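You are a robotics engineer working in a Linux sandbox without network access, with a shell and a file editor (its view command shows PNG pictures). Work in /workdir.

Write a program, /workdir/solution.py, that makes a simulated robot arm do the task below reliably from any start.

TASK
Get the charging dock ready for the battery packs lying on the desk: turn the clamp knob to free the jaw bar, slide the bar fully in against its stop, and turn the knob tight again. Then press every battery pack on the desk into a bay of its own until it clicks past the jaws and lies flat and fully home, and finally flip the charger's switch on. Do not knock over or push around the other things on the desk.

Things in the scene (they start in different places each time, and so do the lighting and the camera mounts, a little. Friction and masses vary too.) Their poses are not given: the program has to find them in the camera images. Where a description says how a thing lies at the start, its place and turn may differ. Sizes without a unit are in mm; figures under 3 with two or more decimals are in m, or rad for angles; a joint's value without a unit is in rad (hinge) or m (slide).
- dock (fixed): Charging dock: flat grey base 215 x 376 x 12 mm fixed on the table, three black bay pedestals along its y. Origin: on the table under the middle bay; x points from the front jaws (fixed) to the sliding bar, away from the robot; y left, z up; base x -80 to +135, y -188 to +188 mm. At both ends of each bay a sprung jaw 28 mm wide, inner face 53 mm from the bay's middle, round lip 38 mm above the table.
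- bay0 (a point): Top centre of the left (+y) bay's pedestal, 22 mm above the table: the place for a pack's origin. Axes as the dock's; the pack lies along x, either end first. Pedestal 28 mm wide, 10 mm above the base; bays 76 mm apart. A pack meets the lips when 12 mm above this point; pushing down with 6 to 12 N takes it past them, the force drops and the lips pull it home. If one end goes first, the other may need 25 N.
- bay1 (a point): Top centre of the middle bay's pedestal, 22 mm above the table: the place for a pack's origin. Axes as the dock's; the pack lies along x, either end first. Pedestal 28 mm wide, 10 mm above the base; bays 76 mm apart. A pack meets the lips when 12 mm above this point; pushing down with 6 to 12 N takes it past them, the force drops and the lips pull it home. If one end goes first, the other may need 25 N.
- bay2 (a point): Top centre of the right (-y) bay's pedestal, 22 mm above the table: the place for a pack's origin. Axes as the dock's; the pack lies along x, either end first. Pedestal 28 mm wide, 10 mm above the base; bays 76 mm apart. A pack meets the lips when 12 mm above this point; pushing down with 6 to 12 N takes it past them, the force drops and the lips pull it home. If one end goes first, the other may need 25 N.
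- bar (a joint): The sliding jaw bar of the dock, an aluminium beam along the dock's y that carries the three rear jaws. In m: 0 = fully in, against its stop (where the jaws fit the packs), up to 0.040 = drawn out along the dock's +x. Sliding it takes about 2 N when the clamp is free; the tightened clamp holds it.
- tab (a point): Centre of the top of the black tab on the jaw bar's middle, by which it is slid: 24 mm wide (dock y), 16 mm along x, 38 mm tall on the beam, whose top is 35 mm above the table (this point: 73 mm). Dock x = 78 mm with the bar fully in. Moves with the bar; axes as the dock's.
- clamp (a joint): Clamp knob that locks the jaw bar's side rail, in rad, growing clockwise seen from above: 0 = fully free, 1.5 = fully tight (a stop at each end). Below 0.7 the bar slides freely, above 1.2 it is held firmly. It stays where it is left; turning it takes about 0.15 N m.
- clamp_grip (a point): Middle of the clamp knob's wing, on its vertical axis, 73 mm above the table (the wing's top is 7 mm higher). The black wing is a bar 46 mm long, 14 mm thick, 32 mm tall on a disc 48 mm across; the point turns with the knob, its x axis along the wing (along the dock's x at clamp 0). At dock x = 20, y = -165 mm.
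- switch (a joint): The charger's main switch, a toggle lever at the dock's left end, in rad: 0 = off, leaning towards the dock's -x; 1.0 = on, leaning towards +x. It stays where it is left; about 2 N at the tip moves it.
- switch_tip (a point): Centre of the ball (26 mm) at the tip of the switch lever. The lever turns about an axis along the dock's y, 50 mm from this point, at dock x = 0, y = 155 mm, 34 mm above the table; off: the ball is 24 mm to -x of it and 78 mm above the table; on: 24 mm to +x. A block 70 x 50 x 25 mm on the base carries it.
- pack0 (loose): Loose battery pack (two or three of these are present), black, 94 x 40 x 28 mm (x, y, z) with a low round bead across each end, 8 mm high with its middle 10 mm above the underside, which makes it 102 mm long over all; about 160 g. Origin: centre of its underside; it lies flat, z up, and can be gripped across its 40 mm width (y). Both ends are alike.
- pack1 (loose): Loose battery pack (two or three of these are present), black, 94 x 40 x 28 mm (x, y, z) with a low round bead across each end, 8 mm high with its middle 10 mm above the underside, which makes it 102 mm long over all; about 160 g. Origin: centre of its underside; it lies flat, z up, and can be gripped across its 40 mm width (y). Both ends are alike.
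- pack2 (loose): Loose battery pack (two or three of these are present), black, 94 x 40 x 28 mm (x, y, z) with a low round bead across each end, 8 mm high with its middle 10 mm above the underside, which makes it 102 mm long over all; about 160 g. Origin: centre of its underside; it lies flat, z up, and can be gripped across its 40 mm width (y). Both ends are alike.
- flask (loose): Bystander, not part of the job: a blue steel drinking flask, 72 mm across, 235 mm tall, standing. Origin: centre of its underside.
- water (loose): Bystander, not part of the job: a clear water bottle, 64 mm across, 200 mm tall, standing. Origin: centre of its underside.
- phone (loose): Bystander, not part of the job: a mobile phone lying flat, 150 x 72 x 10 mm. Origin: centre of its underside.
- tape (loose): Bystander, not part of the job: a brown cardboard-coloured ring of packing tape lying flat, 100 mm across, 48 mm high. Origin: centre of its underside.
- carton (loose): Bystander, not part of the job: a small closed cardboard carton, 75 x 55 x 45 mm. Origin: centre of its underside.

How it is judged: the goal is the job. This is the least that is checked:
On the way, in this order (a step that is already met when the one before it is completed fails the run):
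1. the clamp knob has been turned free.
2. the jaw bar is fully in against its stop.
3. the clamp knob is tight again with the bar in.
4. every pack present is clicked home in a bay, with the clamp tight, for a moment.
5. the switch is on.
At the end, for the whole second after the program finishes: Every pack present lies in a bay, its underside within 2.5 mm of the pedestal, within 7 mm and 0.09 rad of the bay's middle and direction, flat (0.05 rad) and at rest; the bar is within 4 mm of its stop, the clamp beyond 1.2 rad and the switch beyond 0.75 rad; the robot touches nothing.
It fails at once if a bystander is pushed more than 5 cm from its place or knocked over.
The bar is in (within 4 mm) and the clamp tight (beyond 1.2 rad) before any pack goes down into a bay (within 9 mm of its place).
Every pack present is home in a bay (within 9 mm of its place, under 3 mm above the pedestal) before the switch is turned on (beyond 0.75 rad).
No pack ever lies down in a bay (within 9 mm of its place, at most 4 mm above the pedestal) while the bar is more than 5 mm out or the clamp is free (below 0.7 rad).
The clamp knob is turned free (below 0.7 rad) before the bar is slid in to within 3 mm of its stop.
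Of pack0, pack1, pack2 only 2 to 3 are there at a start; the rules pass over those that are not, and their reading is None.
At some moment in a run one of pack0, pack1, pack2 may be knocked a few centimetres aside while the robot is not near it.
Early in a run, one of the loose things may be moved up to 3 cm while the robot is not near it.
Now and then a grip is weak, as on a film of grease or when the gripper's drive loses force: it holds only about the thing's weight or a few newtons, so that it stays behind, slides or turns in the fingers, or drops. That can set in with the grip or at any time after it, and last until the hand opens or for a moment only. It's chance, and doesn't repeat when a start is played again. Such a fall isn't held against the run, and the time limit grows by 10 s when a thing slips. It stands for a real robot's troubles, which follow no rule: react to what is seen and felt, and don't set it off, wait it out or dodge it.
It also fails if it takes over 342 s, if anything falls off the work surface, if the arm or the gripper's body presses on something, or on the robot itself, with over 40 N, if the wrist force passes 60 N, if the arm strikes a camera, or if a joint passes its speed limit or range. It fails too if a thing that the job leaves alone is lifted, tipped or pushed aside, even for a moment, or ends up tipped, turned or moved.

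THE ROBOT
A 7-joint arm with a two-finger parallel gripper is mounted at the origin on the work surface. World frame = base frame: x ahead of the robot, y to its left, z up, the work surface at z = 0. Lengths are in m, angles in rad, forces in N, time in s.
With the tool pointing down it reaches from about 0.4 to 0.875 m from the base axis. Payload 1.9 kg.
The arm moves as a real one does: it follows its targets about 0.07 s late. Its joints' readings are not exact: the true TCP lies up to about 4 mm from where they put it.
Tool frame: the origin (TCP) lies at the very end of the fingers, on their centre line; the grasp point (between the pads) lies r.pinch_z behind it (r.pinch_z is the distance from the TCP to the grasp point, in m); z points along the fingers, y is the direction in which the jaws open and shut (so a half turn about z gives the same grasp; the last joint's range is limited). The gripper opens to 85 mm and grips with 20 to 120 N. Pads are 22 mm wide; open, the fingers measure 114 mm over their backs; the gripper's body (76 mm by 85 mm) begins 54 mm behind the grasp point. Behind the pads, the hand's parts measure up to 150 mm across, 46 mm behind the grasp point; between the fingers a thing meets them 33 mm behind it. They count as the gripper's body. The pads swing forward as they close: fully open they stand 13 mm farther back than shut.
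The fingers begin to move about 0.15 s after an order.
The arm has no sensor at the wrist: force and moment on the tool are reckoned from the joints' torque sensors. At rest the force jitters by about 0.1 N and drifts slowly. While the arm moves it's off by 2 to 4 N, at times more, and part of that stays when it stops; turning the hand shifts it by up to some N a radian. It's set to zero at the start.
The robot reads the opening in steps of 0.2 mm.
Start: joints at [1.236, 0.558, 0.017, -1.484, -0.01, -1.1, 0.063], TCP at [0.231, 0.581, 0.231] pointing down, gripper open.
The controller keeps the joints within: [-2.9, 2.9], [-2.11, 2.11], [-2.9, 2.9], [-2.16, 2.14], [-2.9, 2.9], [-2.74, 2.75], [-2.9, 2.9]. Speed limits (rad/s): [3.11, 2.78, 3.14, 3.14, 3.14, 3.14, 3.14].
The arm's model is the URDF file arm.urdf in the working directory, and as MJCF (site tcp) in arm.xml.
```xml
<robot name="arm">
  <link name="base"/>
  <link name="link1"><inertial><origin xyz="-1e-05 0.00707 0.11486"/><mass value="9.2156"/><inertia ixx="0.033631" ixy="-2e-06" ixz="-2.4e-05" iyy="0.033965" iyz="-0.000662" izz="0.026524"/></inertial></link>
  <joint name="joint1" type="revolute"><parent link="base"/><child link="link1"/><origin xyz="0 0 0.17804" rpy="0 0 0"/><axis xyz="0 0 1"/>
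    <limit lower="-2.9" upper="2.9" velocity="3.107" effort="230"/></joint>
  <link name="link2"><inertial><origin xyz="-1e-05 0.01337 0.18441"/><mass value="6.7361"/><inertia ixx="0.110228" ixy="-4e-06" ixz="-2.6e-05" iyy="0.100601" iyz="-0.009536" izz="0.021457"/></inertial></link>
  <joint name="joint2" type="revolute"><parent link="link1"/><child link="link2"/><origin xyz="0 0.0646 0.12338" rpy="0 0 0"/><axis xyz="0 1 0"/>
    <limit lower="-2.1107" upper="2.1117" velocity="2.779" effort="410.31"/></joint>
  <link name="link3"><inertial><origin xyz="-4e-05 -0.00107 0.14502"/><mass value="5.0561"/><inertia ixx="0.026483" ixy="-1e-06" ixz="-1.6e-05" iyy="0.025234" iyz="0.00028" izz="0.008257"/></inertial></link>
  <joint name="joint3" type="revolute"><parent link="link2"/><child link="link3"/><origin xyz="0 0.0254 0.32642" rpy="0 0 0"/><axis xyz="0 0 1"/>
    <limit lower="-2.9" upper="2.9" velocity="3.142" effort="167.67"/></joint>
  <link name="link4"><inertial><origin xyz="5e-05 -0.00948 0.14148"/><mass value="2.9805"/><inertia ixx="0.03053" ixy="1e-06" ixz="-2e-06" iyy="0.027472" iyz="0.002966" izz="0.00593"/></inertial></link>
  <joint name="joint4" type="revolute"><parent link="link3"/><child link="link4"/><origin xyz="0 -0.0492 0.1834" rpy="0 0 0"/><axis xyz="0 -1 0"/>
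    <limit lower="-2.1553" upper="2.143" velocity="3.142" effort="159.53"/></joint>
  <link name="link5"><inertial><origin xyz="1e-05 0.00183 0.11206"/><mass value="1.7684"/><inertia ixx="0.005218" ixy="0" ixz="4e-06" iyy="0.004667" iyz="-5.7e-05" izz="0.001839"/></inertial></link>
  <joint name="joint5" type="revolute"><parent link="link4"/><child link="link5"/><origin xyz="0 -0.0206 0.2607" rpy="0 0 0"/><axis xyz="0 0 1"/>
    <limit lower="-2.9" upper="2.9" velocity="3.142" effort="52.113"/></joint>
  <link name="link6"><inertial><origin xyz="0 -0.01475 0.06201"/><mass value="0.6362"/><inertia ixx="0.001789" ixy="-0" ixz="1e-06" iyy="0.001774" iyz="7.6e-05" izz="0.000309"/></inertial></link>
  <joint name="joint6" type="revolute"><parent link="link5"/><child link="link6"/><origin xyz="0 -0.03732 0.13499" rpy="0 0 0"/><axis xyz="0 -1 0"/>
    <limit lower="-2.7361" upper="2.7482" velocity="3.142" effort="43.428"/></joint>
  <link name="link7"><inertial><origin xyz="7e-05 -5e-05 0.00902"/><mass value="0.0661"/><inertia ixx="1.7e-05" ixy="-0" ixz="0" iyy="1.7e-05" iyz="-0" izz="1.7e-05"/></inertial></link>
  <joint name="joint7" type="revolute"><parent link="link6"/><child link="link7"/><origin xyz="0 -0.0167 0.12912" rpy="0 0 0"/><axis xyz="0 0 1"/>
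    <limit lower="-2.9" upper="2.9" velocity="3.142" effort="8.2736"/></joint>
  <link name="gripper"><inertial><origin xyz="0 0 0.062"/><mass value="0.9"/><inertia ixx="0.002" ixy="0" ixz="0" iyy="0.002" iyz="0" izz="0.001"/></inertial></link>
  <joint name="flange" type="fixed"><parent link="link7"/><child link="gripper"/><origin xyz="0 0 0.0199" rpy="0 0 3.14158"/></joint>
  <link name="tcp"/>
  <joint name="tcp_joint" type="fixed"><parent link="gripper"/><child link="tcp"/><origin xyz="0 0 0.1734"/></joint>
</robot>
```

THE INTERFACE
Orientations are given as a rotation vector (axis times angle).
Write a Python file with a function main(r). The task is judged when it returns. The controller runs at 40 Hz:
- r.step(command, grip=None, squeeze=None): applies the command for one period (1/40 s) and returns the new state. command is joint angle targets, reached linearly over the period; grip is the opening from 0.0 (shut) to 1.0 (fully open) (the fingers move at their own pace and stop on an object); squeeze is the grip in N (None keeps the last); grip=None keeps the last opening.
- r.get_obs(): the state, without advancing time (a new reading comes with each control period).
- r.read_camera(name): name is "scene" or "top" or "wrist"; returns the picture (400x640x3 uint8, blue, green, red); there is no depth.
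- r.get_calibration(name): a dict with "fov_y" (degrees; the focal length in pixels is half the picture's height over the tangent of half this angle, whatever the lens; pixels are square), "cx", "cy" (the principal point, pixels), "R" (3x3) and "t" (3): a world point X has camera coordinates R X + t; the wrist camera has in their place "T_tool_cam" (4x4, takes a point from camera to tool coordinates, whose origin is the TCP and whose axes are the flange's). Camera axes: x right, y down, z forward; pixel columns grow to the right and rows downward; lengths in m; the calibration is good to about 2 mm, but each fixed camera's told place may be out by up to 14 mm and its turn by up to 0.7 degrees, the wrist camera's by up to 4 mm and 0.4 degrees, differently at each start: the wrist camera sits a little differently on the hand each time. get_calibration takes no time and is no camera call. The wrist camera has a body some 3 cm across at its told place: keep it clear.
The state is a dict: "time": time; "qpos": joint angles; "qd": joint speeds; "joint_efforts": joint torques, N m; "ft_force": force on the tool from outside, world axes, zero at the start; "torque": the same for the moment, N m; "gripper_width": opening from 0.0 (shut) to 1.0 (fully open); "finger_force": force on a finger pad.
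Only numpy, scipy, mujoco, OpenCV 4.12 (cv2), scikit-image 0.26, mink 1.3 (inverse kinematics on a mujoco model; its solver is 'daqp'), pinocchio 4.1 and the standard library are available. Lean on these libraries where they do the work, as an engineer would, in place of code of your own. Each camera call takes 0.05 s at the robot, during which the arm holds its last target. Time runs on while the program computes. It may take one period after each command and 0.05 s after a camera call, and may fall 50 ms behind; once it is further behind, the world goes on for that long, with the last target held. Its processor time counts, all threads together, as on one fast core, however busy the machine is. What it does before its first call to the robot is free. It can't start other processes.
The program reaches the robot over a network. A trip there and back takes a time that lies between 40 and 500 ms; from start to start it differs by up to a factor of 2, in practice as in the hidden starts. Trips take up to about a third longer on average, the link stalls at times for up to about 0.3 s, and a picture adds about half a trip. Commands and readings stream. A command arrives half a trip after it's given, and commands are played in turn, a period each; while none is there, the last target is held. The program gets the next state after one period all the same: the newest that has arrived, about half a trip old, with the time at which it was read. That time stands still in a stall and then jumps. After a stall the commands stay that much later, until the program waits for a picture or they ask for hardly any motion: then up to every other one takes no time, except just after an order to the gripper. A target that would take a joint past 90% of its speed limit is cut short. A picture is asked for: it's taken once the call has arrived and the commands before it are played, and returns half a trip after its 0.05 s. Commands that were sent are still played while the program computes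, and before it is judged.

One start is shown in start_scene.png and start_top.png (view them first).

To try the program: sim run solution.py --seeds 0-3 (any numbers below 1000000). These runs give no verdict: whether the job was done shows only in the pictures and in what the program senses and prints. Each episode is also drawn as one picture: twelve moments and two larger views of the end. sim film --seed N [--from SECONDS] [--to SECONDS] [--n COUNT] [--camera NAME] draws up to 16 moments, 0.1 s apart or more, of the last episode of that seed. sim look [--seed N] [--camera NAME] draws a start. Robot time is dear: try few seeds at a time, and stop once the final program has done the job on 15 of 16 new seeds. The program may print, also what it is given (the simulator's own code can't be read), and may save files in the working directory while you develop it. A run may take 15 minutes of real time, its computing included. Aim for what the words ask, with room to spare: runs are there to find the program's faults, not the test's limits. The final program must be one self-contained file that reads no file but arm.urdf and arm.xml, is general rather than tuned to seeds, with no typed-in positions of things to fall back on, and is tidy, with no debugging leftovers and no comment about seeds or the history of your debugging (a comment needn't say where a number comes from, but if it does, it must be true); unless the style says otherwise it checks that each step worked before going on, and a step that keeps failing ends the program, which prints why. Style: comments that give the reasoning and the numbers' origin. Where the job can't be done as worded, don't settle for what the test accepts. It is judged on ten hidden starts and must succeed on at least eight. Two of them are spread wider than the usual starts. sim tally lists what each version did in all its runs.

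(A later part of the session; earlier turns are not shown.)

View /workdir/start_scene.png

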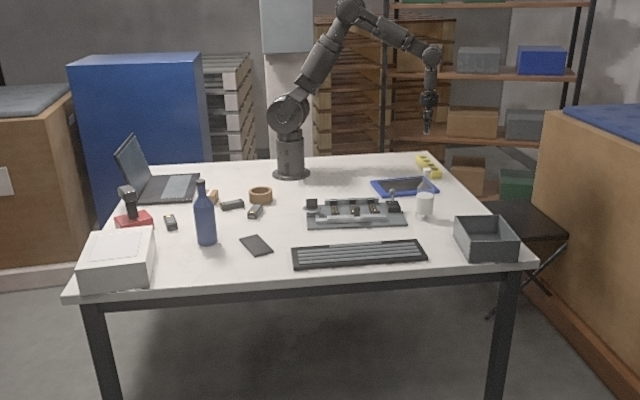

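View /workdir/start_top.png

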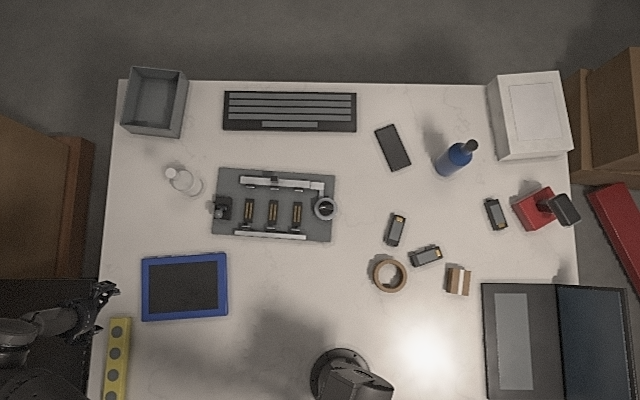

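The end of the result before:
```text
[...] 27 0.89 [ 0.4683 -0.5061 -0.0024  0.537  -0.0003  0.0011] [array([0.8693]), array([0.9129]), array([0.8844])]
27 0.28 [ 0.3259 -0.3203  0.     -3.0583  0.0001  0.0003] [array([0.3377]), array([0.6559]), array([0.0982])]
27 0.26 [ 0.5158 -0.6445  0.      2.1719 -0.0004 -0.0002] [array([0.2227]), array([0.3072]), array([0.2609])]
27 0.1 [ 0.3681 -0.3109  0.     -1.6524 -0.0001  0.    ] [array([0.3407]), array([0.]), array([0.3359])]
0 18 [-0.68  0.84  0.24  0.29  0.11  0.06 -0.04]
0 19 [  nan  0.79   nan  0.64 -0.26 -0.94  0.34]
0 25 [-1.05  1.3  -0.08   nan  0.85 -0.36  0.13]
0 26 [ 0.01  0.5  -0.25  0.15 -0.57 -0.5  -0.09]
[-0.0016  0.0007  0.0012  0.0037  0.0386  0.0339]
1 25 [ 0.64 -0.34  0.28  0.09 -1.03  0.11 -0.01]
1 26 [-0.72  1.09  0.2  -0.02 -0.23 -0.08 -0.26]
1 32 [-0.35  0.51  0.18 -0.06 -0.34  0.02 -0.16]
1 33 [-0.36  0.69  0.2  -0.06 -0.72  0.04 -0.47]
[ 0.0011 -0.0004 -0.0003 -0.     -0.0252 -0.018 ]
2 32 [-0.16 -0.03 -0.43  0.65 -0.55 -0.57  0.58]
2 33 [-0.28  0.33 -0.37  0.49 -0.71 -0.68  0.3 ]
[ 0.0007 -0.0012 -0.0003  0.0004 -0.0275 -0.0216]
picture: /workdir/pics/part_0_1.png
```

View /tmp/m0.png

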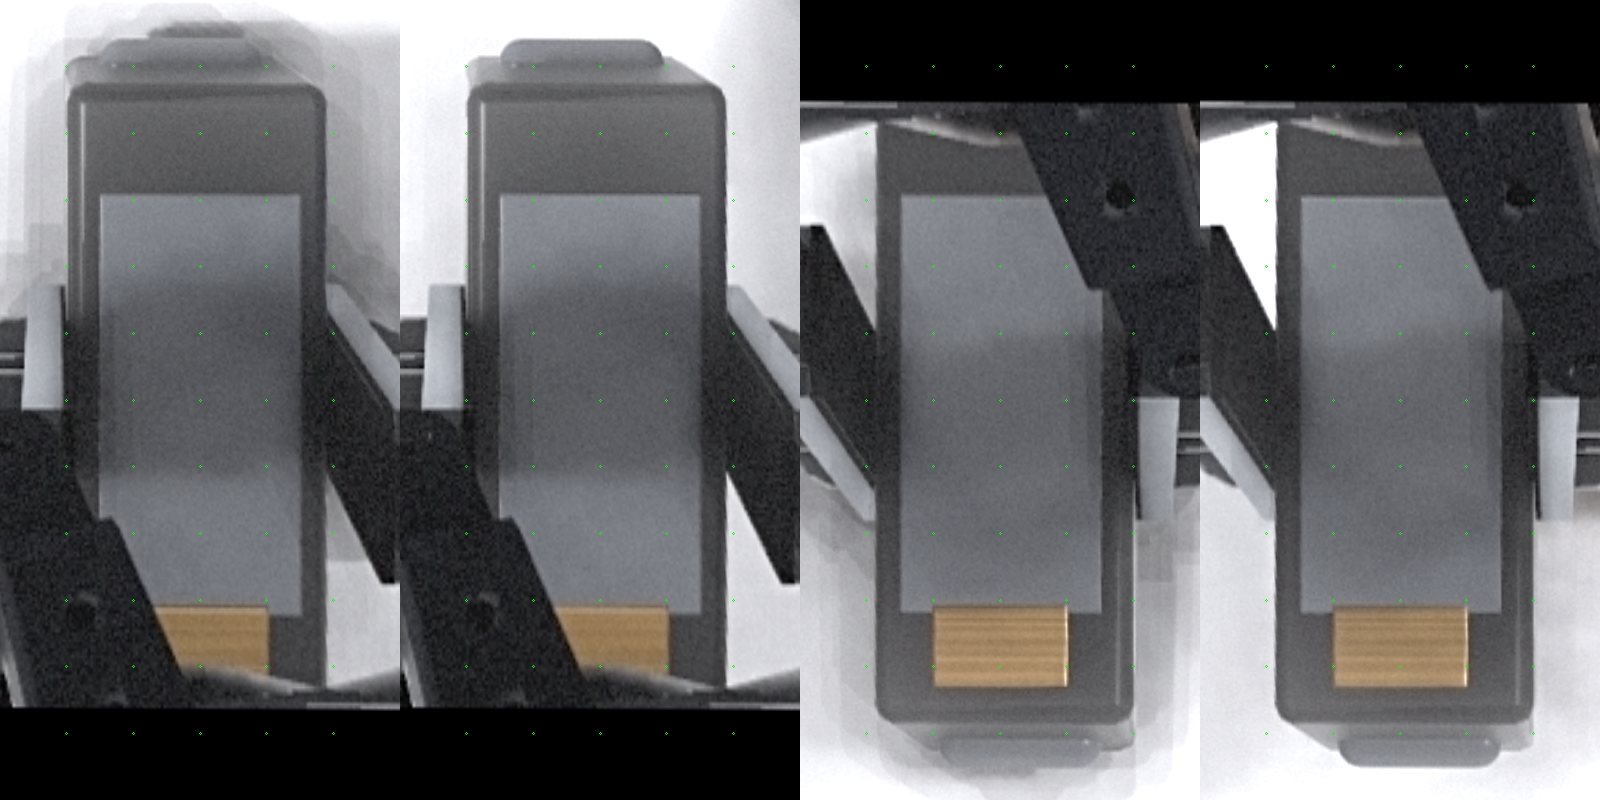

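```bash
cd /workdir; python - <<'E'
s=open('solution.py').read()
def rep(a,b):
    global s
    assert s.count(a)==1,(s.count(a),a); s=s.replace(a,b)
def between(a,b,new):
    global s
    i=s.index(a); j=s.index(b,i); s=s[:i]+new+s[j:]
rep("from scipy.optimize import least_squares","from scipy.optimize import least_squares, linear_sum_assignment")
rep("PATCH_AT = np.array([0.037, 0, PACK_HEIGHT])","PATCH_AT = np.array([0.0365, 0, PACK_HEIGHT])")
rep("(0.062, 0.030), GREY","(0.063, 0.030), GREY")
rep("PACK_EDGES = np.concatenate([PACK_PATCH, PACK_LABEL, PACK_OUTLINE])","PACK_MARKS = np.concatenate([PACK_PATCH, PACK_LABEL])\nPACK_EDGES = np.concatenate([PACK_MARKS, PACK_OUTLINE])")
between("ON_PLANE =","def calibrate",'''# Spreads for fit(). Between the pads a pack can only slide, and turn about the jaws' axis.
ON_TABLE = np.array([0.01, 0.01, 0.0001, 0.1, 0.001, 0.001])
LEVEL = np.array([0.01, 0.01, 0.002, 0.1, 0.005, 0.005])
IN_HAND = np.array([0.005, 0.001, 0.005, 0.01, 0.1, 0.01])
ANYHOW = np.array([0.01, 0.01, 0.01, 0.1, 0.1, 0.1])


''')
rep("STRIP_EDGES, ON_PLANE","STRIP_EDGES, LEVEL")
between("def read_bar","def read_switch",'''def read_bar(view, dock):
    """How far the bar is out, measured from the contact strips in the same picture."""
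    dock = fit([view], dock, STRIP_EDGES, ON_TABLE, (3, 2))
    slides = np.arange(-0.005, 0.045, 0.0002)
    return best_of(slides, support(view, dock @ pose(slides), BAR_EDGES), "bar")


''')
between("def pack_score","# ---------------------------------------------------------------- what is in",'''def pack_score(views, T, parts=(PACK_PATCH, PACK_LABEL, PACK_OUTLINE)):
    """How sure it is that a pack lies at T. Other things have a pack's gold, its grey or its
    outline, but not all of them, hence the geometric mean. On the table packs score 0.75
    to 0.9 in wrist pictures; the carton, their best imitator, up to 0.55 (measured)."""
    scores = [np.mean([support(view, T, part)[0] for view in views]) for part in parts]
    return np.prod(np.clip(scores, 0.01, 1)) ** (1 / len(parts))


def warm_spots(view, scale):
    """Pixels, strongest first, that may be a pack's gold patch seen at `scale` pixels per m.
    Glare can turn a pack as pale as the table, but the patch always stands out."""
    warm = view.channels[..., WARM] - 0.2 * view.channels[..., GREY]
    spots = (cv2.GaussianBlur(warm, (0, 0), 0.004 * scale)
             - cv2.GaussianBlur(warm, (0, 0), 0.009 * scale)) * view.clear
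    return peak_local_max(spots, min_distance=int(0.012 * scale), threshold_abs=3)[:, ::-1]


def flat_on_table(T):
    return pose(*T[:2, 3], 0, coords(T)[3])


def find_packs(view, least):
    """Poses of the packs flat on the table that score at least this: each warm spot is taken
    for a gold patch, and the pack is tried in every direction from it."""
    scale = view.focal / (view.T[2, 3] - PACK_HEIGHT)
    patches = view.on_level(warm_spots(view, scale), PACK_HEIGHT)
    yaws, rough = np.arange(0, 2 * np.pi, np.pi / 36), []
    for patch in [p for p in patches if 0.3 < norm(p[:2]) < 0.9][:60]:
        T = pose(*patch, yaws) @ pose(*-PATCH_AT)
        scores = support(view, T, PACK_EDGES[::2], max(1.2, 0.0025 * scale))
        rough.append((scores.max(), T[scores.argmax()]))
    found = []
    for score, T in sorted(rough, key=lambda match: -match[0])[:8]:
        if score > 0.35:
            T = fit([view], T, PACK_EDGES, ON_TABLE, (max(2, 0.004 * scale), 2))
            if pack_score([view], T) > least and all(apart(T, other) > 0.03 for other in found):
                found.append(flat_on_table(T))
    return found


def find_fallen_pack(views, near, known):
    """The pose of a pack that lies near a place at any height and slant, or None. As in
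    find_packs, but the patch's height is searched too, and all the views must agree."""
    scale = views[0].focal / (views[0].T[2, 3] - 0.05)
    spots = warm_spots(views[0], scale)
    turns = pose(0, 0, 0, *grid(np.arange(0, 6.28, 0.105), np.arange(-0.6, 0.61, 0.2),
                                np.arange(-0.9, 0.91, 0.3))) @ pose(*-PATCH_AT)

    def ranked(tries, edges, gap):
        scores = np.mean([support(view, tries, edges, gap * scale) for view in views], 0)
        return scores.max(), tries[np.argsort(-scores)]

    patches = []
    for spot in spots[norm(views[0].on_level(spots, 0.04)[:, :2] - near[:2, 3], axis=1) < 0.16]:
        z, yaw = grid(np.arange(0.016, 0.11, 0.003), np.arange(0, 3.1, 0.39))
        points = views[0].on_level(spot[None], z[:, None])
        score, tries = ranked(pose(*points.T, yaw) @ pose(*-PATCH_AT), PACK_PATCH, 0.003)
        point = apply(tries[0], PATCH_AT)[0]
        if all(norm(point - apply(T, PATCH_AT)[0]) > 0.012 for T in known):
            patches.append((score, point))
    found = []
    for _, point in sorted(patches, key=lambda patch: -patch[0])[:4]:
        for T in ranked(pose(*point) @ turns, PACK_EDGES[1::4], 0.003)[1][:3]:
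            T = fit(views, T, PACK_EDGES, ANYHOW, (8, 5, 3, 2))
            found.append((pack_score(views, T), T))
        if max(score for score, _ in found) > 0.7:
            break
    score, T = max(found, key=lambda match: match[0], default=(0, None))
    if score < 0.52:
        return None
    return flat_on_table(T) if T[2, 3] < 0.004 and tilt(T) < 0.12 else T


''')
between("    def observe(self, view)","        blocks = [(dock",'''    def observe(self, view):
        """Map the bystanders by their colours. A cell is taken if a column standing on it has
        the colour all the way up in the picture, which leaves the footprint of a thing seen
        aslant. The clear bottle has no colour and is not mapped."""
        hue, saturation, value = cv2.split(cv2.cvtColor(cv2.blur(view.image, (3, 3)),
                                                        cv2.COLOR_BGR2HSV))
        vivid = (saturation > 70) & (value > 30)
        red = vivid & ((hue < 6) | (hue > 170))
        least = (0.025 * view.focal / view.T[2, 3]) ** 2        # gold patches are smaller

        def footprint(colour, column, convex=False):
            mask = cv2.morphologyEx(np.uint8(colour * view.clear), cv2.MORPH_OPEN, np.ones((3, 3)))
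            solid = 1 - view.clear                              # what is hidden may be there
            for blob in cv2.findContours(mask, cv2.RETR_EXTERNAL, cv2.CHAIN_APPROX_SIMPLE)[0]:
                if cv2.contourArea(blob) > least:               # a hull fills in highlights
                    cv2.fillPoly(solid, [cv2.convexHull(blob) if convex else blob], 1)
            return np.uint8(self.all_up(view, solid, column, borderValue=1) > 0.5)

        # Dark and wider than a pack (55 mm): the phone. It is entered lower than it is, as
        # fingertips pass over it and only a pack that slides must keep off.
        dark = footprint(value < 0.55 * np.median(value[view.clear > 0]), (0, 0.010))
        heights = np.max([
            0.005 * cv2.morphologyEx(dark, cv2.MORPH_OPEN, disk(11)),
            0.048 * footprint(red | vivid & (hue < 24), (0.005, 0.030)),    # tape, carton, stand
            0.170 * cv2.erode(footprint(red, (0, 0.025), True), disk(4)),   # scanner on red stand
            0.235 * footprint(vivid & (hue > 100) & (hue < 128), (0.015, 0.120), True)], 0)  # flask
        seen = self.all_up(view, view.clear, (0, 0.015)) > 0.99
        self.things[seen] = heights[seen]

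    def all_up(self, view, image, column, **border):
        return np.min([view.flatten(image, pose(z=z), self.XS, self.YS, **border)
                       for z in np.linspace(*column, 4)], 0)

    def cover(self, points):
        """A mask of the cells under these points' convex hull."""
        cells = cv2.convexHull(np.int32(np.round(self.cells(points)[:, ::-1])))
        return cv2.fillConvexPoly(np.zeros_like(self.things), cells, 1)

    def lay_out(self, dock, packs, wanted):
        """Add the dock and the packs other than the wanted one, and work out the distances."""
        heights = self.things * (1 - self.cover(apply(wanted, PACK_HULL)))
''')
s=s.replace("self.coloured","self.things")
between("            cells = np.int32(np.round(self.cells(points)[:, ::-1]))\n            patch","        self.levels = np.unique","            heights = np.maximum(heights, np.float32(z) * self.cover(points))\n")
rep("import peak_local_max\n","import peak_local_max\nfrom skimage.morphology import disk\n")
between("def grasps(","def route(",'''def grasps(desk, pack, mount):
    """[(room, tool pose, opening)] for a pack, best first. Best is upright over the middle
    with 10 mm to spare at each pad. Where neighbours are close, that is traded for room:
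    a narrower opening, a grip off the middle, the hand leaning along the pack."""
    # A pack that lies rolled may be gripped a little less rolled; the pads square it up.
    rolls = (-0.2, 0, 0.2) if abs(pack[2, 1]) > 0.15 else (0,)
    half_turn, shift, lean, roll = grid((0, np.pi), np.linspace(-0.03, 0.03, 7),
                                        np.linspace(-0.4, 0.4, 5), rolls)
    # The fingertips stop 10 mm above the underside: clear of the table, and of the phone.
    tools = pack @ pose(yaw=half_turn) @ pose(shift, 0, 0.010, 0, lean, roll) @ DOWN
    twist = np.abs(wrap(np.arctan2(tools[:, 1, 0], tools[:, 0, 0]) - np.arctan2(*pack[1::-1, 3])))
    slant = np.arccos(np.clip(-tools[:, 2, 2], -1, 1))
    price = (0.15 * np.abs(shift) + 0.006 * np.hypot(lean, roll) + 0.003 * slant
             + 0.0003 * twist)      # each in m of room that it has to buy
    options = []
    for opening, extra in ((0.060, 0), (0.054, 0.0005), (0.048, 0.002))[:2 if roll.any() else 3]:
        room = desk.clearance(apply(tools, hand_points(opening, mount))).min(1)
        merit = np.minimum(room, 0.008) + np.minimum(room - 0.003, 0) - price - extra
        options += zip(merit, room, tools, itertools.repeat(opening))
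    return [option[1:] for option in sorted(options, key=lambda option: -option[0])]


def shoves(desk, pack, mount):
    """[(room, tool pose, end pose)], best first: pushes on a pack's end with shut fingers,
    which need no room at its sides, to bring it to where it can be gripped."""
    hand, options = hand_points(0.0, mount), []
    for way, length in itertools.product((1, -1), (0.025, 0.045, 0.065, 0.085)):
        slide = way * np.linspace(0, length, 6)
        after = grasps(desk, pack @ pose(slide[-1]), mount)[0][0]
        # It may graze what it already touches (within the map's 3 mm), but not run into it.
        swept = desk.clearance(apply(pack @ pose(slide), PACK_HULL)).min(1)
        blocked = min(swept.min() - min(swept[0], 0) + 0.003, 0)
        for yaw, lean in itertools.product((0, np.pi), (0, 0.3)):
            # The pads start 6 mm behind the bead, and meet the end face above it.
            tools = pack @ pose(slide - way * 0.058, 0, 0.017, 0, -way * lean) @ pose(yaw=yaw) @ DOWN
            tools[0] = pose(*-way * 0.010 * pack[:3, 0]) @ tools[0]
            room = min(desk.clearance(apply(tools, hand)).min(), after, 0.008) + 3 * blocked
            options.append((room - 0.02 * length - 0.001 * lean, tools[0], tools[-1]))
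    return sorted(options, key=lambda option: -option[0])


''')
between("        for t in (s if even","    def move(",'''        for t in (s if even else s ** 3 * (10 - 15 * s + 6 * s * s)) * times[-1]:
            self.q = np.array([np.interp(t, times, joint) for joint in qs.T])
            force = self.step()
            while even and 2 < self.stale < 40:     # do not creep on blind while the link stalls
                force = self.step()
            if stop(force - rest):
                back = np.array(self.state["qpos"])
                for self.q in np.linspace(self.q, back, int(np.abs(back - self.q).max() / DT) + 3):
                    self.step()
                return True
        return False

''')
between("    def step(self","    def hold",'''    def step(self, **gripper):
        """One control period; returns the force."""
        before, self.state = self.state["time"], self.r.step(self.q, **gripper)
        self.stale = self.stale + 1 if self.state["time"] == before else 0
        return np.array(self.state["ft_force"])

''')
rep('''        self.q = np.array(self.state["qpos"])
        self.lens''','''        self.stale = 0              # periods since the last new reading
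        self.q = np.array(self.state["qpos"])
        self.lens''')
between("    def press(","    def open(",'''    def press(self, T, speed, limit):
        """Creep towards T; True if something pushed back with `limit` on the way. Against a
        hard stop the force grows by 20 N a millimetre (measured) and is felt about 0.25 s
        late, so each mm/s of speed adds some 5 N to the limit."""
        self.settle()
        way = T[:3, 3] - self.target[:3, 3]
        return self.follow([hand_coords(T)], speed, even=True,
                           stop=lambda force: -force @ way > limit * norm(way) or norm(force) > 25)

    def twist(self, angle):
        """Turn about the vertical while giving way to forces, so that the arm does not fight
        the knob's bearing. At 0.07 mm/s per N this is stable with delays of up to a second."""
        start, rest, shift = self.target, self.hold(0.1), np.zeros(3)
        for s in np.linspace(0, np.pi, round(2.5 / DT)):
            turned = pose(*shift) @ start @ pose(yaw=-angle * (1 - np.cos(s)) / 2)
            self.q = self.solve(turned, self.q)
            force = self.step() - rest
            shift = np.clip(shift + 7e-5 * DT * force, -0.003, 0.003)
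            if norm(force) > 38:
                raise Setback("the hand jams as it turns")
        self.hold(0.25)

''')
rep('''    def look(self):''','''    def squeeze(self, force):
        self.step(squeeze=force)

    def look(self):''')
between("class Job:","    def say",'''class Job:
    def __init__(self, r):
        self.arm = Arm(r)
        self.desk = Desk()
        self.dock = None
        self.seated = {}            # bay number: pose of the pack in it
        self.loose = []             # poses of the packs on the table, as last seen
        self.astray = None          # last known pose of a pack taken hold of but not seated
        self.count = 2              # how many packs there are at least

''')
between("    def run(self)","    def measure_dock",'''    def run(self):
        top = self.arm.look_from_top()
        # The dock's x points away from the robot, so a quarter turn each way covers it.
        self.dock = rough = search(top, DOCK_LOOK, BAY_Z, (REACH, 0), 0.42,
                                   np.arange(-1.5, 1.51, 0.06), 0.005)
        self.attempt("measuring the dock", self.measure_dock)
        top.T = pose(*(self.dock - rough)[:3, 3]) @ top.T       # the dock shows its error
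        self.desk.observe(top)
        self.loose = find_packs(top, 0.6)

        self.attempt("freeing the clamp", lambda: self.turn_knob(0.1))
        self.attempt("sliding the bar in", self.slide_bar)
        self.attempt("tightening the clamp", lambda: self.turn_knob(KNOB_TIGHT))
        for _ in range(8):          # three packs, and a few places that turn out to be empty
            if not self.attempt("looking for packs", self.packs_remain):
                break
            self.attempt("seating a pack", self.seat_a_pack, tries=6)
        if len(self.seated) < self.count:
            raise Failure(f"only {len(self.seated)} of {self.count} packs could be found and seated")
        self.attempt("switching on", self.switch_on)
        self.arm.rise(SAFE_Z)
        self.say("done")

''')
rep("SAFE_Z = 0.27 ","REACH = 0.58                        # about the middle of the arm's working radius\nSAFE_Z = 0.27 ")
between("            start, end = (axis","            arm.open(0.060)\n            arm.rise",'''            grip = axis @ pose(z=KNOB_TOP - 0.022, yaw=-angle) @ DOWN
            arm.open(0.036, wait=False)
            arm.move(at_height(grip, KNOB_TOP + 0.015))
            arm.move(grip, 0.05, limit=12)
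            arm.settle(0.0006)
            arm.grip(0.014)         # ample for 0.15 N m, and the fingers yield at the stop
            arm.twist(angle - goal)
''')
rep("arm.grip(0.024, 20)","arm.grip(0.024)")
rep('''    def grip(self, width, squeeze):
        """Close on a thing of this width."""
        self.step(grip=0.0, squeeze=squeeze)''','''    def grip(self, width):
        """Close on a thing of this width with the least force: the pads swing forward as they
        close, and a hard grip would press the thing into its support with some 50 N."""
        self.step(grip=0.0, squeeze=20)''')
rep('''        return read_bar(self.view_dock(TAB_X - 0.02, 0, DOCK_Z), self.dock)''','''        # From here the camera is right above the beam, and sees none of its sides.
        return read_bar(self.view_dock(0.015, -0.025, DOCK_Z), self.dock)''')
rep("arm.press(on_tab(-0.004), 0.005, 10)","arm.press(on_tab(-0.005), 0.004, 10)")
rep("on_tab(min(out, 0.002))","on_tab(min(out, 0.003))")
rep("            arm.move(on_tab(out, TAB_TOP + 0.015))","            arm.move(on_tab(out, TAB_TOP + 0.025))")
between("    def view_desk(","    def switch_on",'''    def view_desk(self, xy, z=SAFE_Z):
        """Look down on a place, bring the map and the list of loose packs up to date, and
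        return the picture and the packs in it."""
        arm = self.arm
        arm.rise(DOCK_Z)
        above = pose(yaw=np.arctan2(xy[1], xy[0])) @ pose(np.clip(norm(xy), 0.42, 0.78), 0, z) @ DOWN
        arm.rise(SAFE_Z)
        arm.open(FULL_OPEN, wait=False)
        arm.move(above)
        view = arm.look()
        self.desk.observe(view)
        found = [T for T in find_packs(view, 0.65) if not self.is_over_dock(T)]
        # A pack found within 9 cm of where one was is that one, knocked aside or better seen.
        gaps = np.reshape([[apart(a, b) for b in found] for a in self.loose],
                          (len(self.loose), len(found)))
        renewed = [i for i, j in zip(*linear_sum_assignment(np.minimum(gaps, 0.09))) if gaps[i, j] < 0.09]
        self.loose = found + [T for i, T in enumerate(self.loose) if i not in renewed]
        self.count = min(3, max(self.count, len(found) + len(self.seated)))
        return view, found

    def packs_remain(self):
        """Is there a pack left? If none is known and a bay is empty, look all round first."""
        if len(self.seated) == 3:
            return False
        for bearing in (-0.4, -0.95, 0.15, 0.75):
            if not self.loose and self.astray is None:
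                self.view_desk(REACH * np.array([np.cos(bearing), np.sin(bearing)]), 0.36)
        return bool(self.loose) or self.astray is not None

    def next_pack(self):
        """Take a fresh look at the pack to do next and remove it from the list; None if it is
        not there. One that went astray comes first, as it may be lying on the dock."""
        guess, fell = self.astray, self.astray is not None
        if not fell:
            guess = max(self.loose, key=self.ease)
        view, found = self.view_desk(guess[:2, 3])
        pack = min(found, key=lambda T: apart(T, guess), default=None)
        if fell or pack is None or apart(pack, guess) > 0.09:
            # Two more views from either side, for depth; over the dock they can be closer.
            centre = self.arm.target
            views = [view]
            for side in (0.09, -0.09):
                if self.is_over_dock(guess):
                    x, y = (inv(self.dock) @ guess)[:2, 3]
                    views.append(self.view_dock(x, np.clip(y - 0.025 + side, -0.16, 0.10), 0.19))
                else:
                    self.arm.move(centre @ pose(y=side))
                    views.append(self.arm.look())
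            known = [T for T in self.loose if apart(T, guess) > 0.12] + list(self.seated.values())
            pack = find_fallen_pack(views, guess, known)
        self.astray = None
        self.loose = [T for T in self.loose
                      if T is not guess and (pack is None or apart(T, pack) > 0.03)]
        return pack

    def lay_out(self, pack):
        others = [T for T in self.loose if T is not pack] + list(self.seated.values())
        self.desk.lay_out(self.dock, others, pack)

    def ease(self, pack):
        """Packs with room to grip go first, which makes room for the rest; then the nearest."""
        self.lay_out(pack)
        return grasps(self.desk, pack, self.arm.mount)[0][0] > 0.004, -apart(pack, self.dock)

    def seat_a_pack(self):
        arm = self.arm
        pack = self.next_pack()
        if pack is None:
            self.say("no pack where one was expected")
            return
        self.astray = pack
        self.lay_out(pack)
        room, tool, opening = self.reachable(grasps(self.desk, pack, arm.mount))
        self.say(f"pack at {coords(pack).round(3)}, {room * 1000:.0f} mm of room")
        if room < 0.002 and pack[2, 3] == 0:
            better, start, end = self.reachable(shoves(self.desk, pack, arm.mount))
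            if better > room + 0.001:
                self.shove(start, end)
                self.astray = pose(*(end - start)[:3, 3]) @ pack
                raise Setback("no room to grip it, so it was pushed clear")
        held = self.pick(pack, tool, opening, room)
        # The far bays are filled first, so that no pack is carried over a seated one.
        free = sorted(set(range(3)) - set(self.seated), key=lambda n: apart(self.bay(n), pack))
        number = free[0] if self.is_over_dock(pack) else free[:len(self.loose) + 1][-1]
        # Either end may go first: take the one that leaves the camera on the far side.
        bay = self.bay(number) @ pose(yaw=0 if held.pose[0, 0] > 0 else np.pi)
        self.carry(held, bay)
        self.insert(held, bay)
        self.check_bays()
        if number not in self.seated:
            raise Setback("it is not home")
        self.astray = None
        self.say(f"pack home in bay {number}")

    def reachable(self, options):
        for option in options[:60]:
            if self.arm.can_reach(option[1]):
                return option
        raise Setback("it is out of reach")

    def shove(self, start, end):
        arm = self.arm
        arm.open(0.0)
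        arm.travel(pose(z=0.045) @ start, SAFE_Z)
        arm.move(start, 0.015, limit=8)
        arm.move(end, 0.025, limit=10)
        arm.move(pose(*0.004 * (start - end)[:3, 3] / apart(start, end)) @ end)

    def pick(self, pack, tool, opening, room):
        """Grip the pack, after a last look from just above it."""
        arm = self.arm
        grasp, on_table = inv(pack) @ tool, pack[2, 3] == 0
        arm.open(opening, wait=False)
        arm.travel(pose(z=0.04) @ pack @ pose(z=0.035) @ grasp, SAFE_Z)
        view = arm.look()
        pack = fit([view], pack, PACK_EDGES, ON_TABLE if on_table else LEVEL)
        if support(view, pack, PACK_MARKS)[0] < 0.55:
            raise Setback("it is not where it was")
        arm.move(pack @ pose(z=0.042) @ grasp)
        arm.settle()
        arm.move(pack @ grasp, 0.04 if room > 0.005 and on_table else 0.008, limit=9)
        arm.settle(0.0008)
        arm.grip(PACK_WIDTH)
        return Held(arm, pack, on_table)

    def carry(self, held, bay):
        arm = self.arm
        start, floor = arm.target, held.lowest(arm.target)
        path = route(self.desk, start, bay @ inv(held.pose), held.pose, arm.mount)
        arm.rise(start[2, 3] + 0.005, 0.02)
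        arm.squeeze(50)             # now that it is off the table; 12 N must not make it slide
        arm.rise(path[0, 2], 0.08)
        if not held.is_there():
            raise Setback("it slipped out as it was lifted")
        if held.remeasure() > 0.004:
            arm.move(pose(z=max(0, floor - held.lowest(start)) + 0.003) @ start, 0.06, limit=10)
            raise Setback("it slid in the fingers, so it was put back")

        def bumped(force):
            if held.is_there():
                self.astray = arm.tool @ held.pose
            return norm(force) > 20
        path[:, 2] = arm.target[2, 3]
        if arm.follow(path, 0.15, bumped):
            raise Setback("the hand bumped into something")
        arm.settle()
        if not held.is_there():
            raise Setback("it dropped on the way")

    def insert(self, held, bay):
        arm = self.arm
        self.astray = bay

        def tool(rise):
            """The tool pose that has the pack's lowest point this far above the pedestal. The
            hand makes up for a pack that has turned, as far as it can without nearing the tab."""
            lean = coords(inv(bay) @ bay @ inv(held.pose) @ DOWN)[4] * np.sign(held.pose[0, 0])
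            T = bay @ pose(pitch=np.clip(lean, -0.45, 0.45) - lean) @ inv(held.pose)
            return pose(z=BAY_Z + rise - held.lowest(T)) @ T

        if held.remeasure() > 0.004:
            arm.move(tool(LIP_RISE + 0.020), 0.06)
            held.remeasure()
        arm.move(tool(LIP_RISE + 0.012), 0.06)
        arm.move(tool(LIP_RISE + 0.007), 0.03)      # where the underside passes the lips' tops
        if not held.is_there():
            raise Setback("it dropped over the bay")
        # Through the lips (12 N at most), then more slowly on to the hard pedestal.
        if arm.press(tool(0.003), 0.004, 17):
            self.say("the pack met more than the lips' force")
        else:
            arm.press(tool(-0.005), 0.0025, 6)
        arm.open(0.050)             # no wider: the knob and the switch stand beside the end bays
        arm.rise(DOCK_Z)

    def check_bays(self):
        """See which packs are home. Two views 12 cm apart give heights to about 2 mm, and an
        end that has not clicked stands 9 mm or more too high."""
        self.arm.open(FULL_OPEN, wait=False)
        views = [self.view_dock(-0.02, y, 0.14) for y in (0.035, -0.085)]
        before, self.seated = self.seated, {}
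        for number, yaw in itertools.product(range(3), (0, np.pi)):
            home = self.bay(number) @ pose(yaw=yaw)
            T = fit(views, home, PACK_MARKS, ANYHOW)
            x, y, z, turn, pitch, _ = coords(inv(home) @ T)
            if (pack_score(views, T, (PACK_PATCH, PACK_LABEL)) > 0.55 and np.hypot(x, y) < 0.005
                    and abs(turn) < 0.06 and abs(z) + 0.047 * abs(pitch) < 0.0055):
                self.seated[number] = T
                self.say(f"DEBUG bay {number} {coords(inv(home) @ T).round(4)} {pack_score(views, T, (PACK_PATCH, PACK_LABEL)):.2f}")
        self.loose += [T for number, T in before.items() if number not in self.seated]

''')
rep("inv(bay) @ bay @ inv(held.pose)","inv(held.pose)")
between("    def over_dock(","    def view_dock",'''    def is_over_dock(self, T):
        x, y = (inv(self.dock) @ T)[:2, 3]
        return -0.08 < x < 0.135 and abs(y) < 0.188

    def over_dock(self, T):
        """Go to a pose above the dock: low if the hand is over it already."""
        self.arm.travel(T, DOCK_Z if self.is_over_dock(self.arm.target) else SAFE_Z)

''')
rep('''# ---------------------------------------------------------------- the job
''','''class Held:
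    """A pack in the fingers; `pose` is its pose in the tool frame."""

    def __init__(self, arm, pack, on_table):
        self.arm = arm
        view = arm.look()
        if not on_table:            # the pads have centred and squared it
            x, _, z, yaw, pitch, _ = coords(DOWN @ inv(arm.tool) @ pack)
            pack = self.refit(view, arm.tool @ DOWN @ pose(x, 0, z, np.pi * round(yaw / np.pi), pitch))
        pack = fit([view], pack, PACK_EDGES, ON_TABLE)
        self.pose = inv(arm.tool) @ pack
        # One view alone misjudges depth by a millimetre or two, but the same way every time.
        self.bias = inv(fit([view], pack, PACK_EDGES, IN_HAND)) @ pack

    def is_there(self):
        return self.arm.opening > PACK_WIDTH - 0.005

    def lowest(self, tool):
        return apply(tool @ self.pose, PACK_HULL)[:, 2].min()

    def refit(self, view, guess):
        T = fit([view], guess, PACK_EDGES, IN_HAND)
        if support(view, T, PACK_MARKS)[0] > 0.8:
            return T
        pads = self.arm.tool @ pose(z=-0.01)
        x, z, pitch = grid(np.arange(-0.015, 0.016, 0.003), np.arange(-0.004, 0.017, 0.004),
                           np.arange(-1, 1.01, 0.1))
        tries = pads @ pose(x, 0, z, 0, pitch) @ inv(pads) @ guess
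        best = np.argsort(-support(view, tries, PACK_EDGES, 3))[:3]
        return max([T] + [fit([view], tries[i], PACK_EDGES, IN_HAND) for i in best],
                   key=lambda T: support(view, T, PACK_EDGES)[0])

    def remeasure(self):
        """Look at the pack again; returns how far any part of it has slid."""
        view, tool = self.arm.look(), self.arm.tool
        now = inv(tool) @ self.refit(view, tool @ self.pose @ inv(self.bias)) @ self.bias
        slid = norm(apply(now, PACK_HULL) - apply(self.pose, PACK_HULL), axis=1).max()
        print("DEBUG slid", round(slid, 4), coords(inv(self.pose) @ now).round(4), support(view, tool @ now @ inv(self.bias), PACK_MARKS), self.arm.state["finger_force"])
        if slid > 0.002:            # less is the measurement's own scatter
            self.pose = now
        return slid


# ---------------------------------------------------------------- the job
''')
open('solution.py','w').write(s)
E
time sim run dev/rec.py --seeds 18,40,14
```

```text
seed 18: ran (164.23 s, 3.29 s of it while the program computed)
  peaks (forces smoothed over 0.04 s; joint_speed as a share of its limit): {'wrist_N': 33.9, 'joint_speed': 0.58}
  printed:
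      13.3 s  dock at [ 0.5239  0.2079 -0.1724], fit 0.40 px
      23.2 s  clamp at 0.08 rad
      28.1 s  sliding the bar in: the hand bumped into something
      39.6 s  bar at 0.2 mm
      49.2 s  clamp at 1.49 rad
      52.8 s  pack at [ 0.464 -0.197  0.    -1.411  0.     0.   ], 40 mm of room
    DEBUG slid 0.0006 [-0.0002 -0.0001 -0.0003 -0.0008  0.002  -0.0037] [0.90318191] 56.993663907051086
    DEBUG slid 0.0032 [-0.0007 -0.0006  0.0013  0.0192  0.0259 -0.001 ] [0.89368945] 56.984705328941345
      76.8 s  DEBUG bay 0 [ 0.0008  0.0014 -0.0001 -0.0284 -0.0295  0.0233] 0.89
      76.8 s  pack home in bay 0
      79.7 s  pack at [ 0.602 -0.197  0.    -2.425  0.     0.   ], 89 mm of room
    DEBUG slid 0.0044 [-0.0003  0.0003 -0.0039 -0.0003 -0.008   0.0058] [0.87990666] 51.228142976760864
      89.8 s  seating a pack: it slid in the fingers, so it was put back
      96.7 s  pack at [ 0.602 -0.194  0.    -2.429  0.     0.   ], 92 mm of room
    DEBUG slid 0.0007 [-0.0004  0.0001 -0.     -0.0001  0.0102  0.0033] [0.86357326] 57.08429753780365
    DEBUG slid 0.0034 [-0.0006  0.0003 -0.0014  0.0016  0.0349 -0.0045] [0.86188179] 57.274208664894104
     122.1 s  DEBUG bay 0 [ 0.0006  0.0014 -0.0005 -0.0284 -0.0268  0.0262] 0.89
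     122.1 s  DEBUG bay 1 [-0.0004 -0.0007 -0.     -0.0014  0.022  -0.0071] 0.89
     122.1 s  pack home in bay 1
     125.8 s  pack at [ 0.573 -0.373  0.     0.997  0.     0.   ], 13 mm of room
    DEBUG slid 0.0002 [-0.0001  0.     -0.     -0.0012 -0.0001  0.0025] [0.86353392] 57.01476037502289
    DEBUG slid 0.0018 [ 0.0012  0.0001 -0.0007 -0.0087 -0.0047 -0.0005] [0.8591553] 57.11946487426758
     151.3 s  DEBUG bay 0 [ 0.0012  0.0008  0.0006 -0.0308 -0.0363  0.0163] 0.89
     151.3 s  DEBUG bay 1 [-0.001  -0.0006  0.0009 -0.0019  0.0337 -0.0085] 0.89
     151.3 s  DEBUG bay 2 [-0.0011 -0.0002  0.0008  0.0042  0.0265  0.0094] 0.89
     151.3 s  pack home in bay 2
     161.9 s  switch at 1.00 rad
     162.7 s  done
    dev/rec_5035.pkl
seed 40: ran (152.01 s, 2.78 s of it while the program computed)
  peaks (forces smoothed over 0.04 s; joint_speed as a share of its limit): {'wrist_N': 26.67, 'joint_speed': 0.58}
  printed:
      12.9 s  dock at [ 0.5414  0.2633 -0.1788], fit 0.56 px
      23.1 s  clamp at 0.13 rad
      35.6 s  bar at 0.3 mm
      41.6 s  tightening the clamp: the hand jams as it turns
      52.3 s  clamp at 1.51 rad
      56.1 s  pack at [ 0.589 -0.22   0.     0.535  0.     0.   ], 78 mm of room
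    DEBUG slid 0.0012 [ 0.0006  0.      0.0004  0.0001 -0.0121 -0.0024] [0.91657695] 57.08365559577942
    DEBUG slid 0.0025 [ 0.0012  0.0002  0.0011 -0.     -0.0215 -0.0014] [0.91657388] 57.10344135761261
      82.4 s  DEBUG bay 0 [ 0.0012  0.0015 -0.0001 -0.0407 -0.058   0.046 ] 0.80
      82.4 s  pack home in bay 0
      85.9 s  pack at [ 0.389 -0.262  0.     2.769  0.     0.   ], 22 mm of room
    DEBUG slid 0.0007 [-0.0003 -0.     -0.0002  0.0026  0.0074 -0.    ] [0.88453077] 57.06618368625641
    DEBUG slid 0.0009 [ 0.0003  0.0001 -0.0008  0.0013 -0.0018 -0.0004] [0.88450705] 57.14470982551575
     110.1 s  DEBUG bay 0 [ 0.0013  0.0019 -0.0001 -0.0475 -0.0632  0.0486] 0.78
     110.1 s  DEBUG bay 1 [-0.0008  0.0013  0.0009 -0.0021  0.0261  0.0412] 0.89
     110.1 s  pack home in bay 1
     114.0 s  pack at [ 0.609 -0.393  0.     1.573  0.     0.   ], 57 mm of room
    DEBUG slid 0.0026 [-0.0013 -0.0004  0.0011  0.0011  0.0206 -0.0017] [0.8763944] 57.03403294086456
    DEBUG slid 0.002 [ 0.0007  0.0002 -0.001   0.0048 -0.0162  0.0007] [0.8844271] 57.179789543151855
     139.2 s  DEBUG bay 0 [ 0.0013  0.0017 -0.0002 -0.0445 -0.0606  0.0498] 0.78
     139.2 s  DEBUG bay 1 [-0.0007  0.0014  0.0005 -0.0006  0.024   0.0402] 0.89
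     139.2 s  DEBUG bay 2 [-0.001   0.0007  0.0014 -0.0097  0.0316  0.017 ] 0.89
     139.2 s  pack home in bay 2
     149.6 s  switch at 1.00 rad
     150.5 s  done
    dev/rec_5035.pkl
seed 14: ran (125.44 s, 2.42 s of it while the program computed)
  peaks (forces smoothed over 0.04 s; joint_speed as a share of its limit): {'wrist_N': 27.35, 'joint_speed': 0.58}
  printed:
      13.0 s  dock at [0.5204 0.1312 0.1403], fit 0.37 px
      23.7 s  clamp at 0.09 rad
      34.3 s  bar at -0.0 mm
      44.1 s  clamp at 1.54 rad
      47.0 s  pack at [ 0.638 -0.249  0.     1.967  0.     0.   ], 9 mm of room
    DEBUG slid 0.0007 [-0.0003  0.0001 -0.0002  0.0034  0.0062  0.006 ] [0.87960753] 56.993048787117004
    DEBUG slid 0.0009 [-0.0003  0.0001 -0.0003  0.0032  0.0085  0.0027] [0.87784629] 57.19270884990692
      72.2 s  DEBUG bay 1 [-0.0005 -0.0003  0.0003 -0.0005  0.0224 -0.0063] 0.89
      72.2 s  pack home in bay 1
      75.7 s  pack at [ 0.419 -0.367  0.     1.892  0.     0.   ], 107 mm of room
    DEBUG slid 0.0009 [-0.0001  0.0002 -0.0004  0.0019  0.005   0.0051] [0.87885152] 57.17759728431702
    DEBUG slid 0.0012 [-0.0002  0.0002 -0.0008  0.0035  0.0073  0.0013] [0.87078241] 57.33626067638397
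     101.1 s  DEBUG bay 1 [-0.0004 -0.0002  0.0001 -0.0004  0.0226 -0.004 ] 0.89
     101.1 s  DEBUG bay 2 [-0.0005 -0.0002  0.0004  0.0042  0.0249 -0.0051] 0.89
     101.1 s  pack home in bay 2
     123.1 s  switch at 0.99 rad
     124.0 s  done
    dev/rec_5035.pkl
seed 14 drawn, picture: /workdir/pics/film_6_14.png
seed 18 drawn, picture: /workdir/pics/film_6_18.png
seed 40 drawn, picture: /workdir/pics/film_6_40.png
3 run

real	4m11.259s
user	0m0.033s
sys	0m0.014s
```

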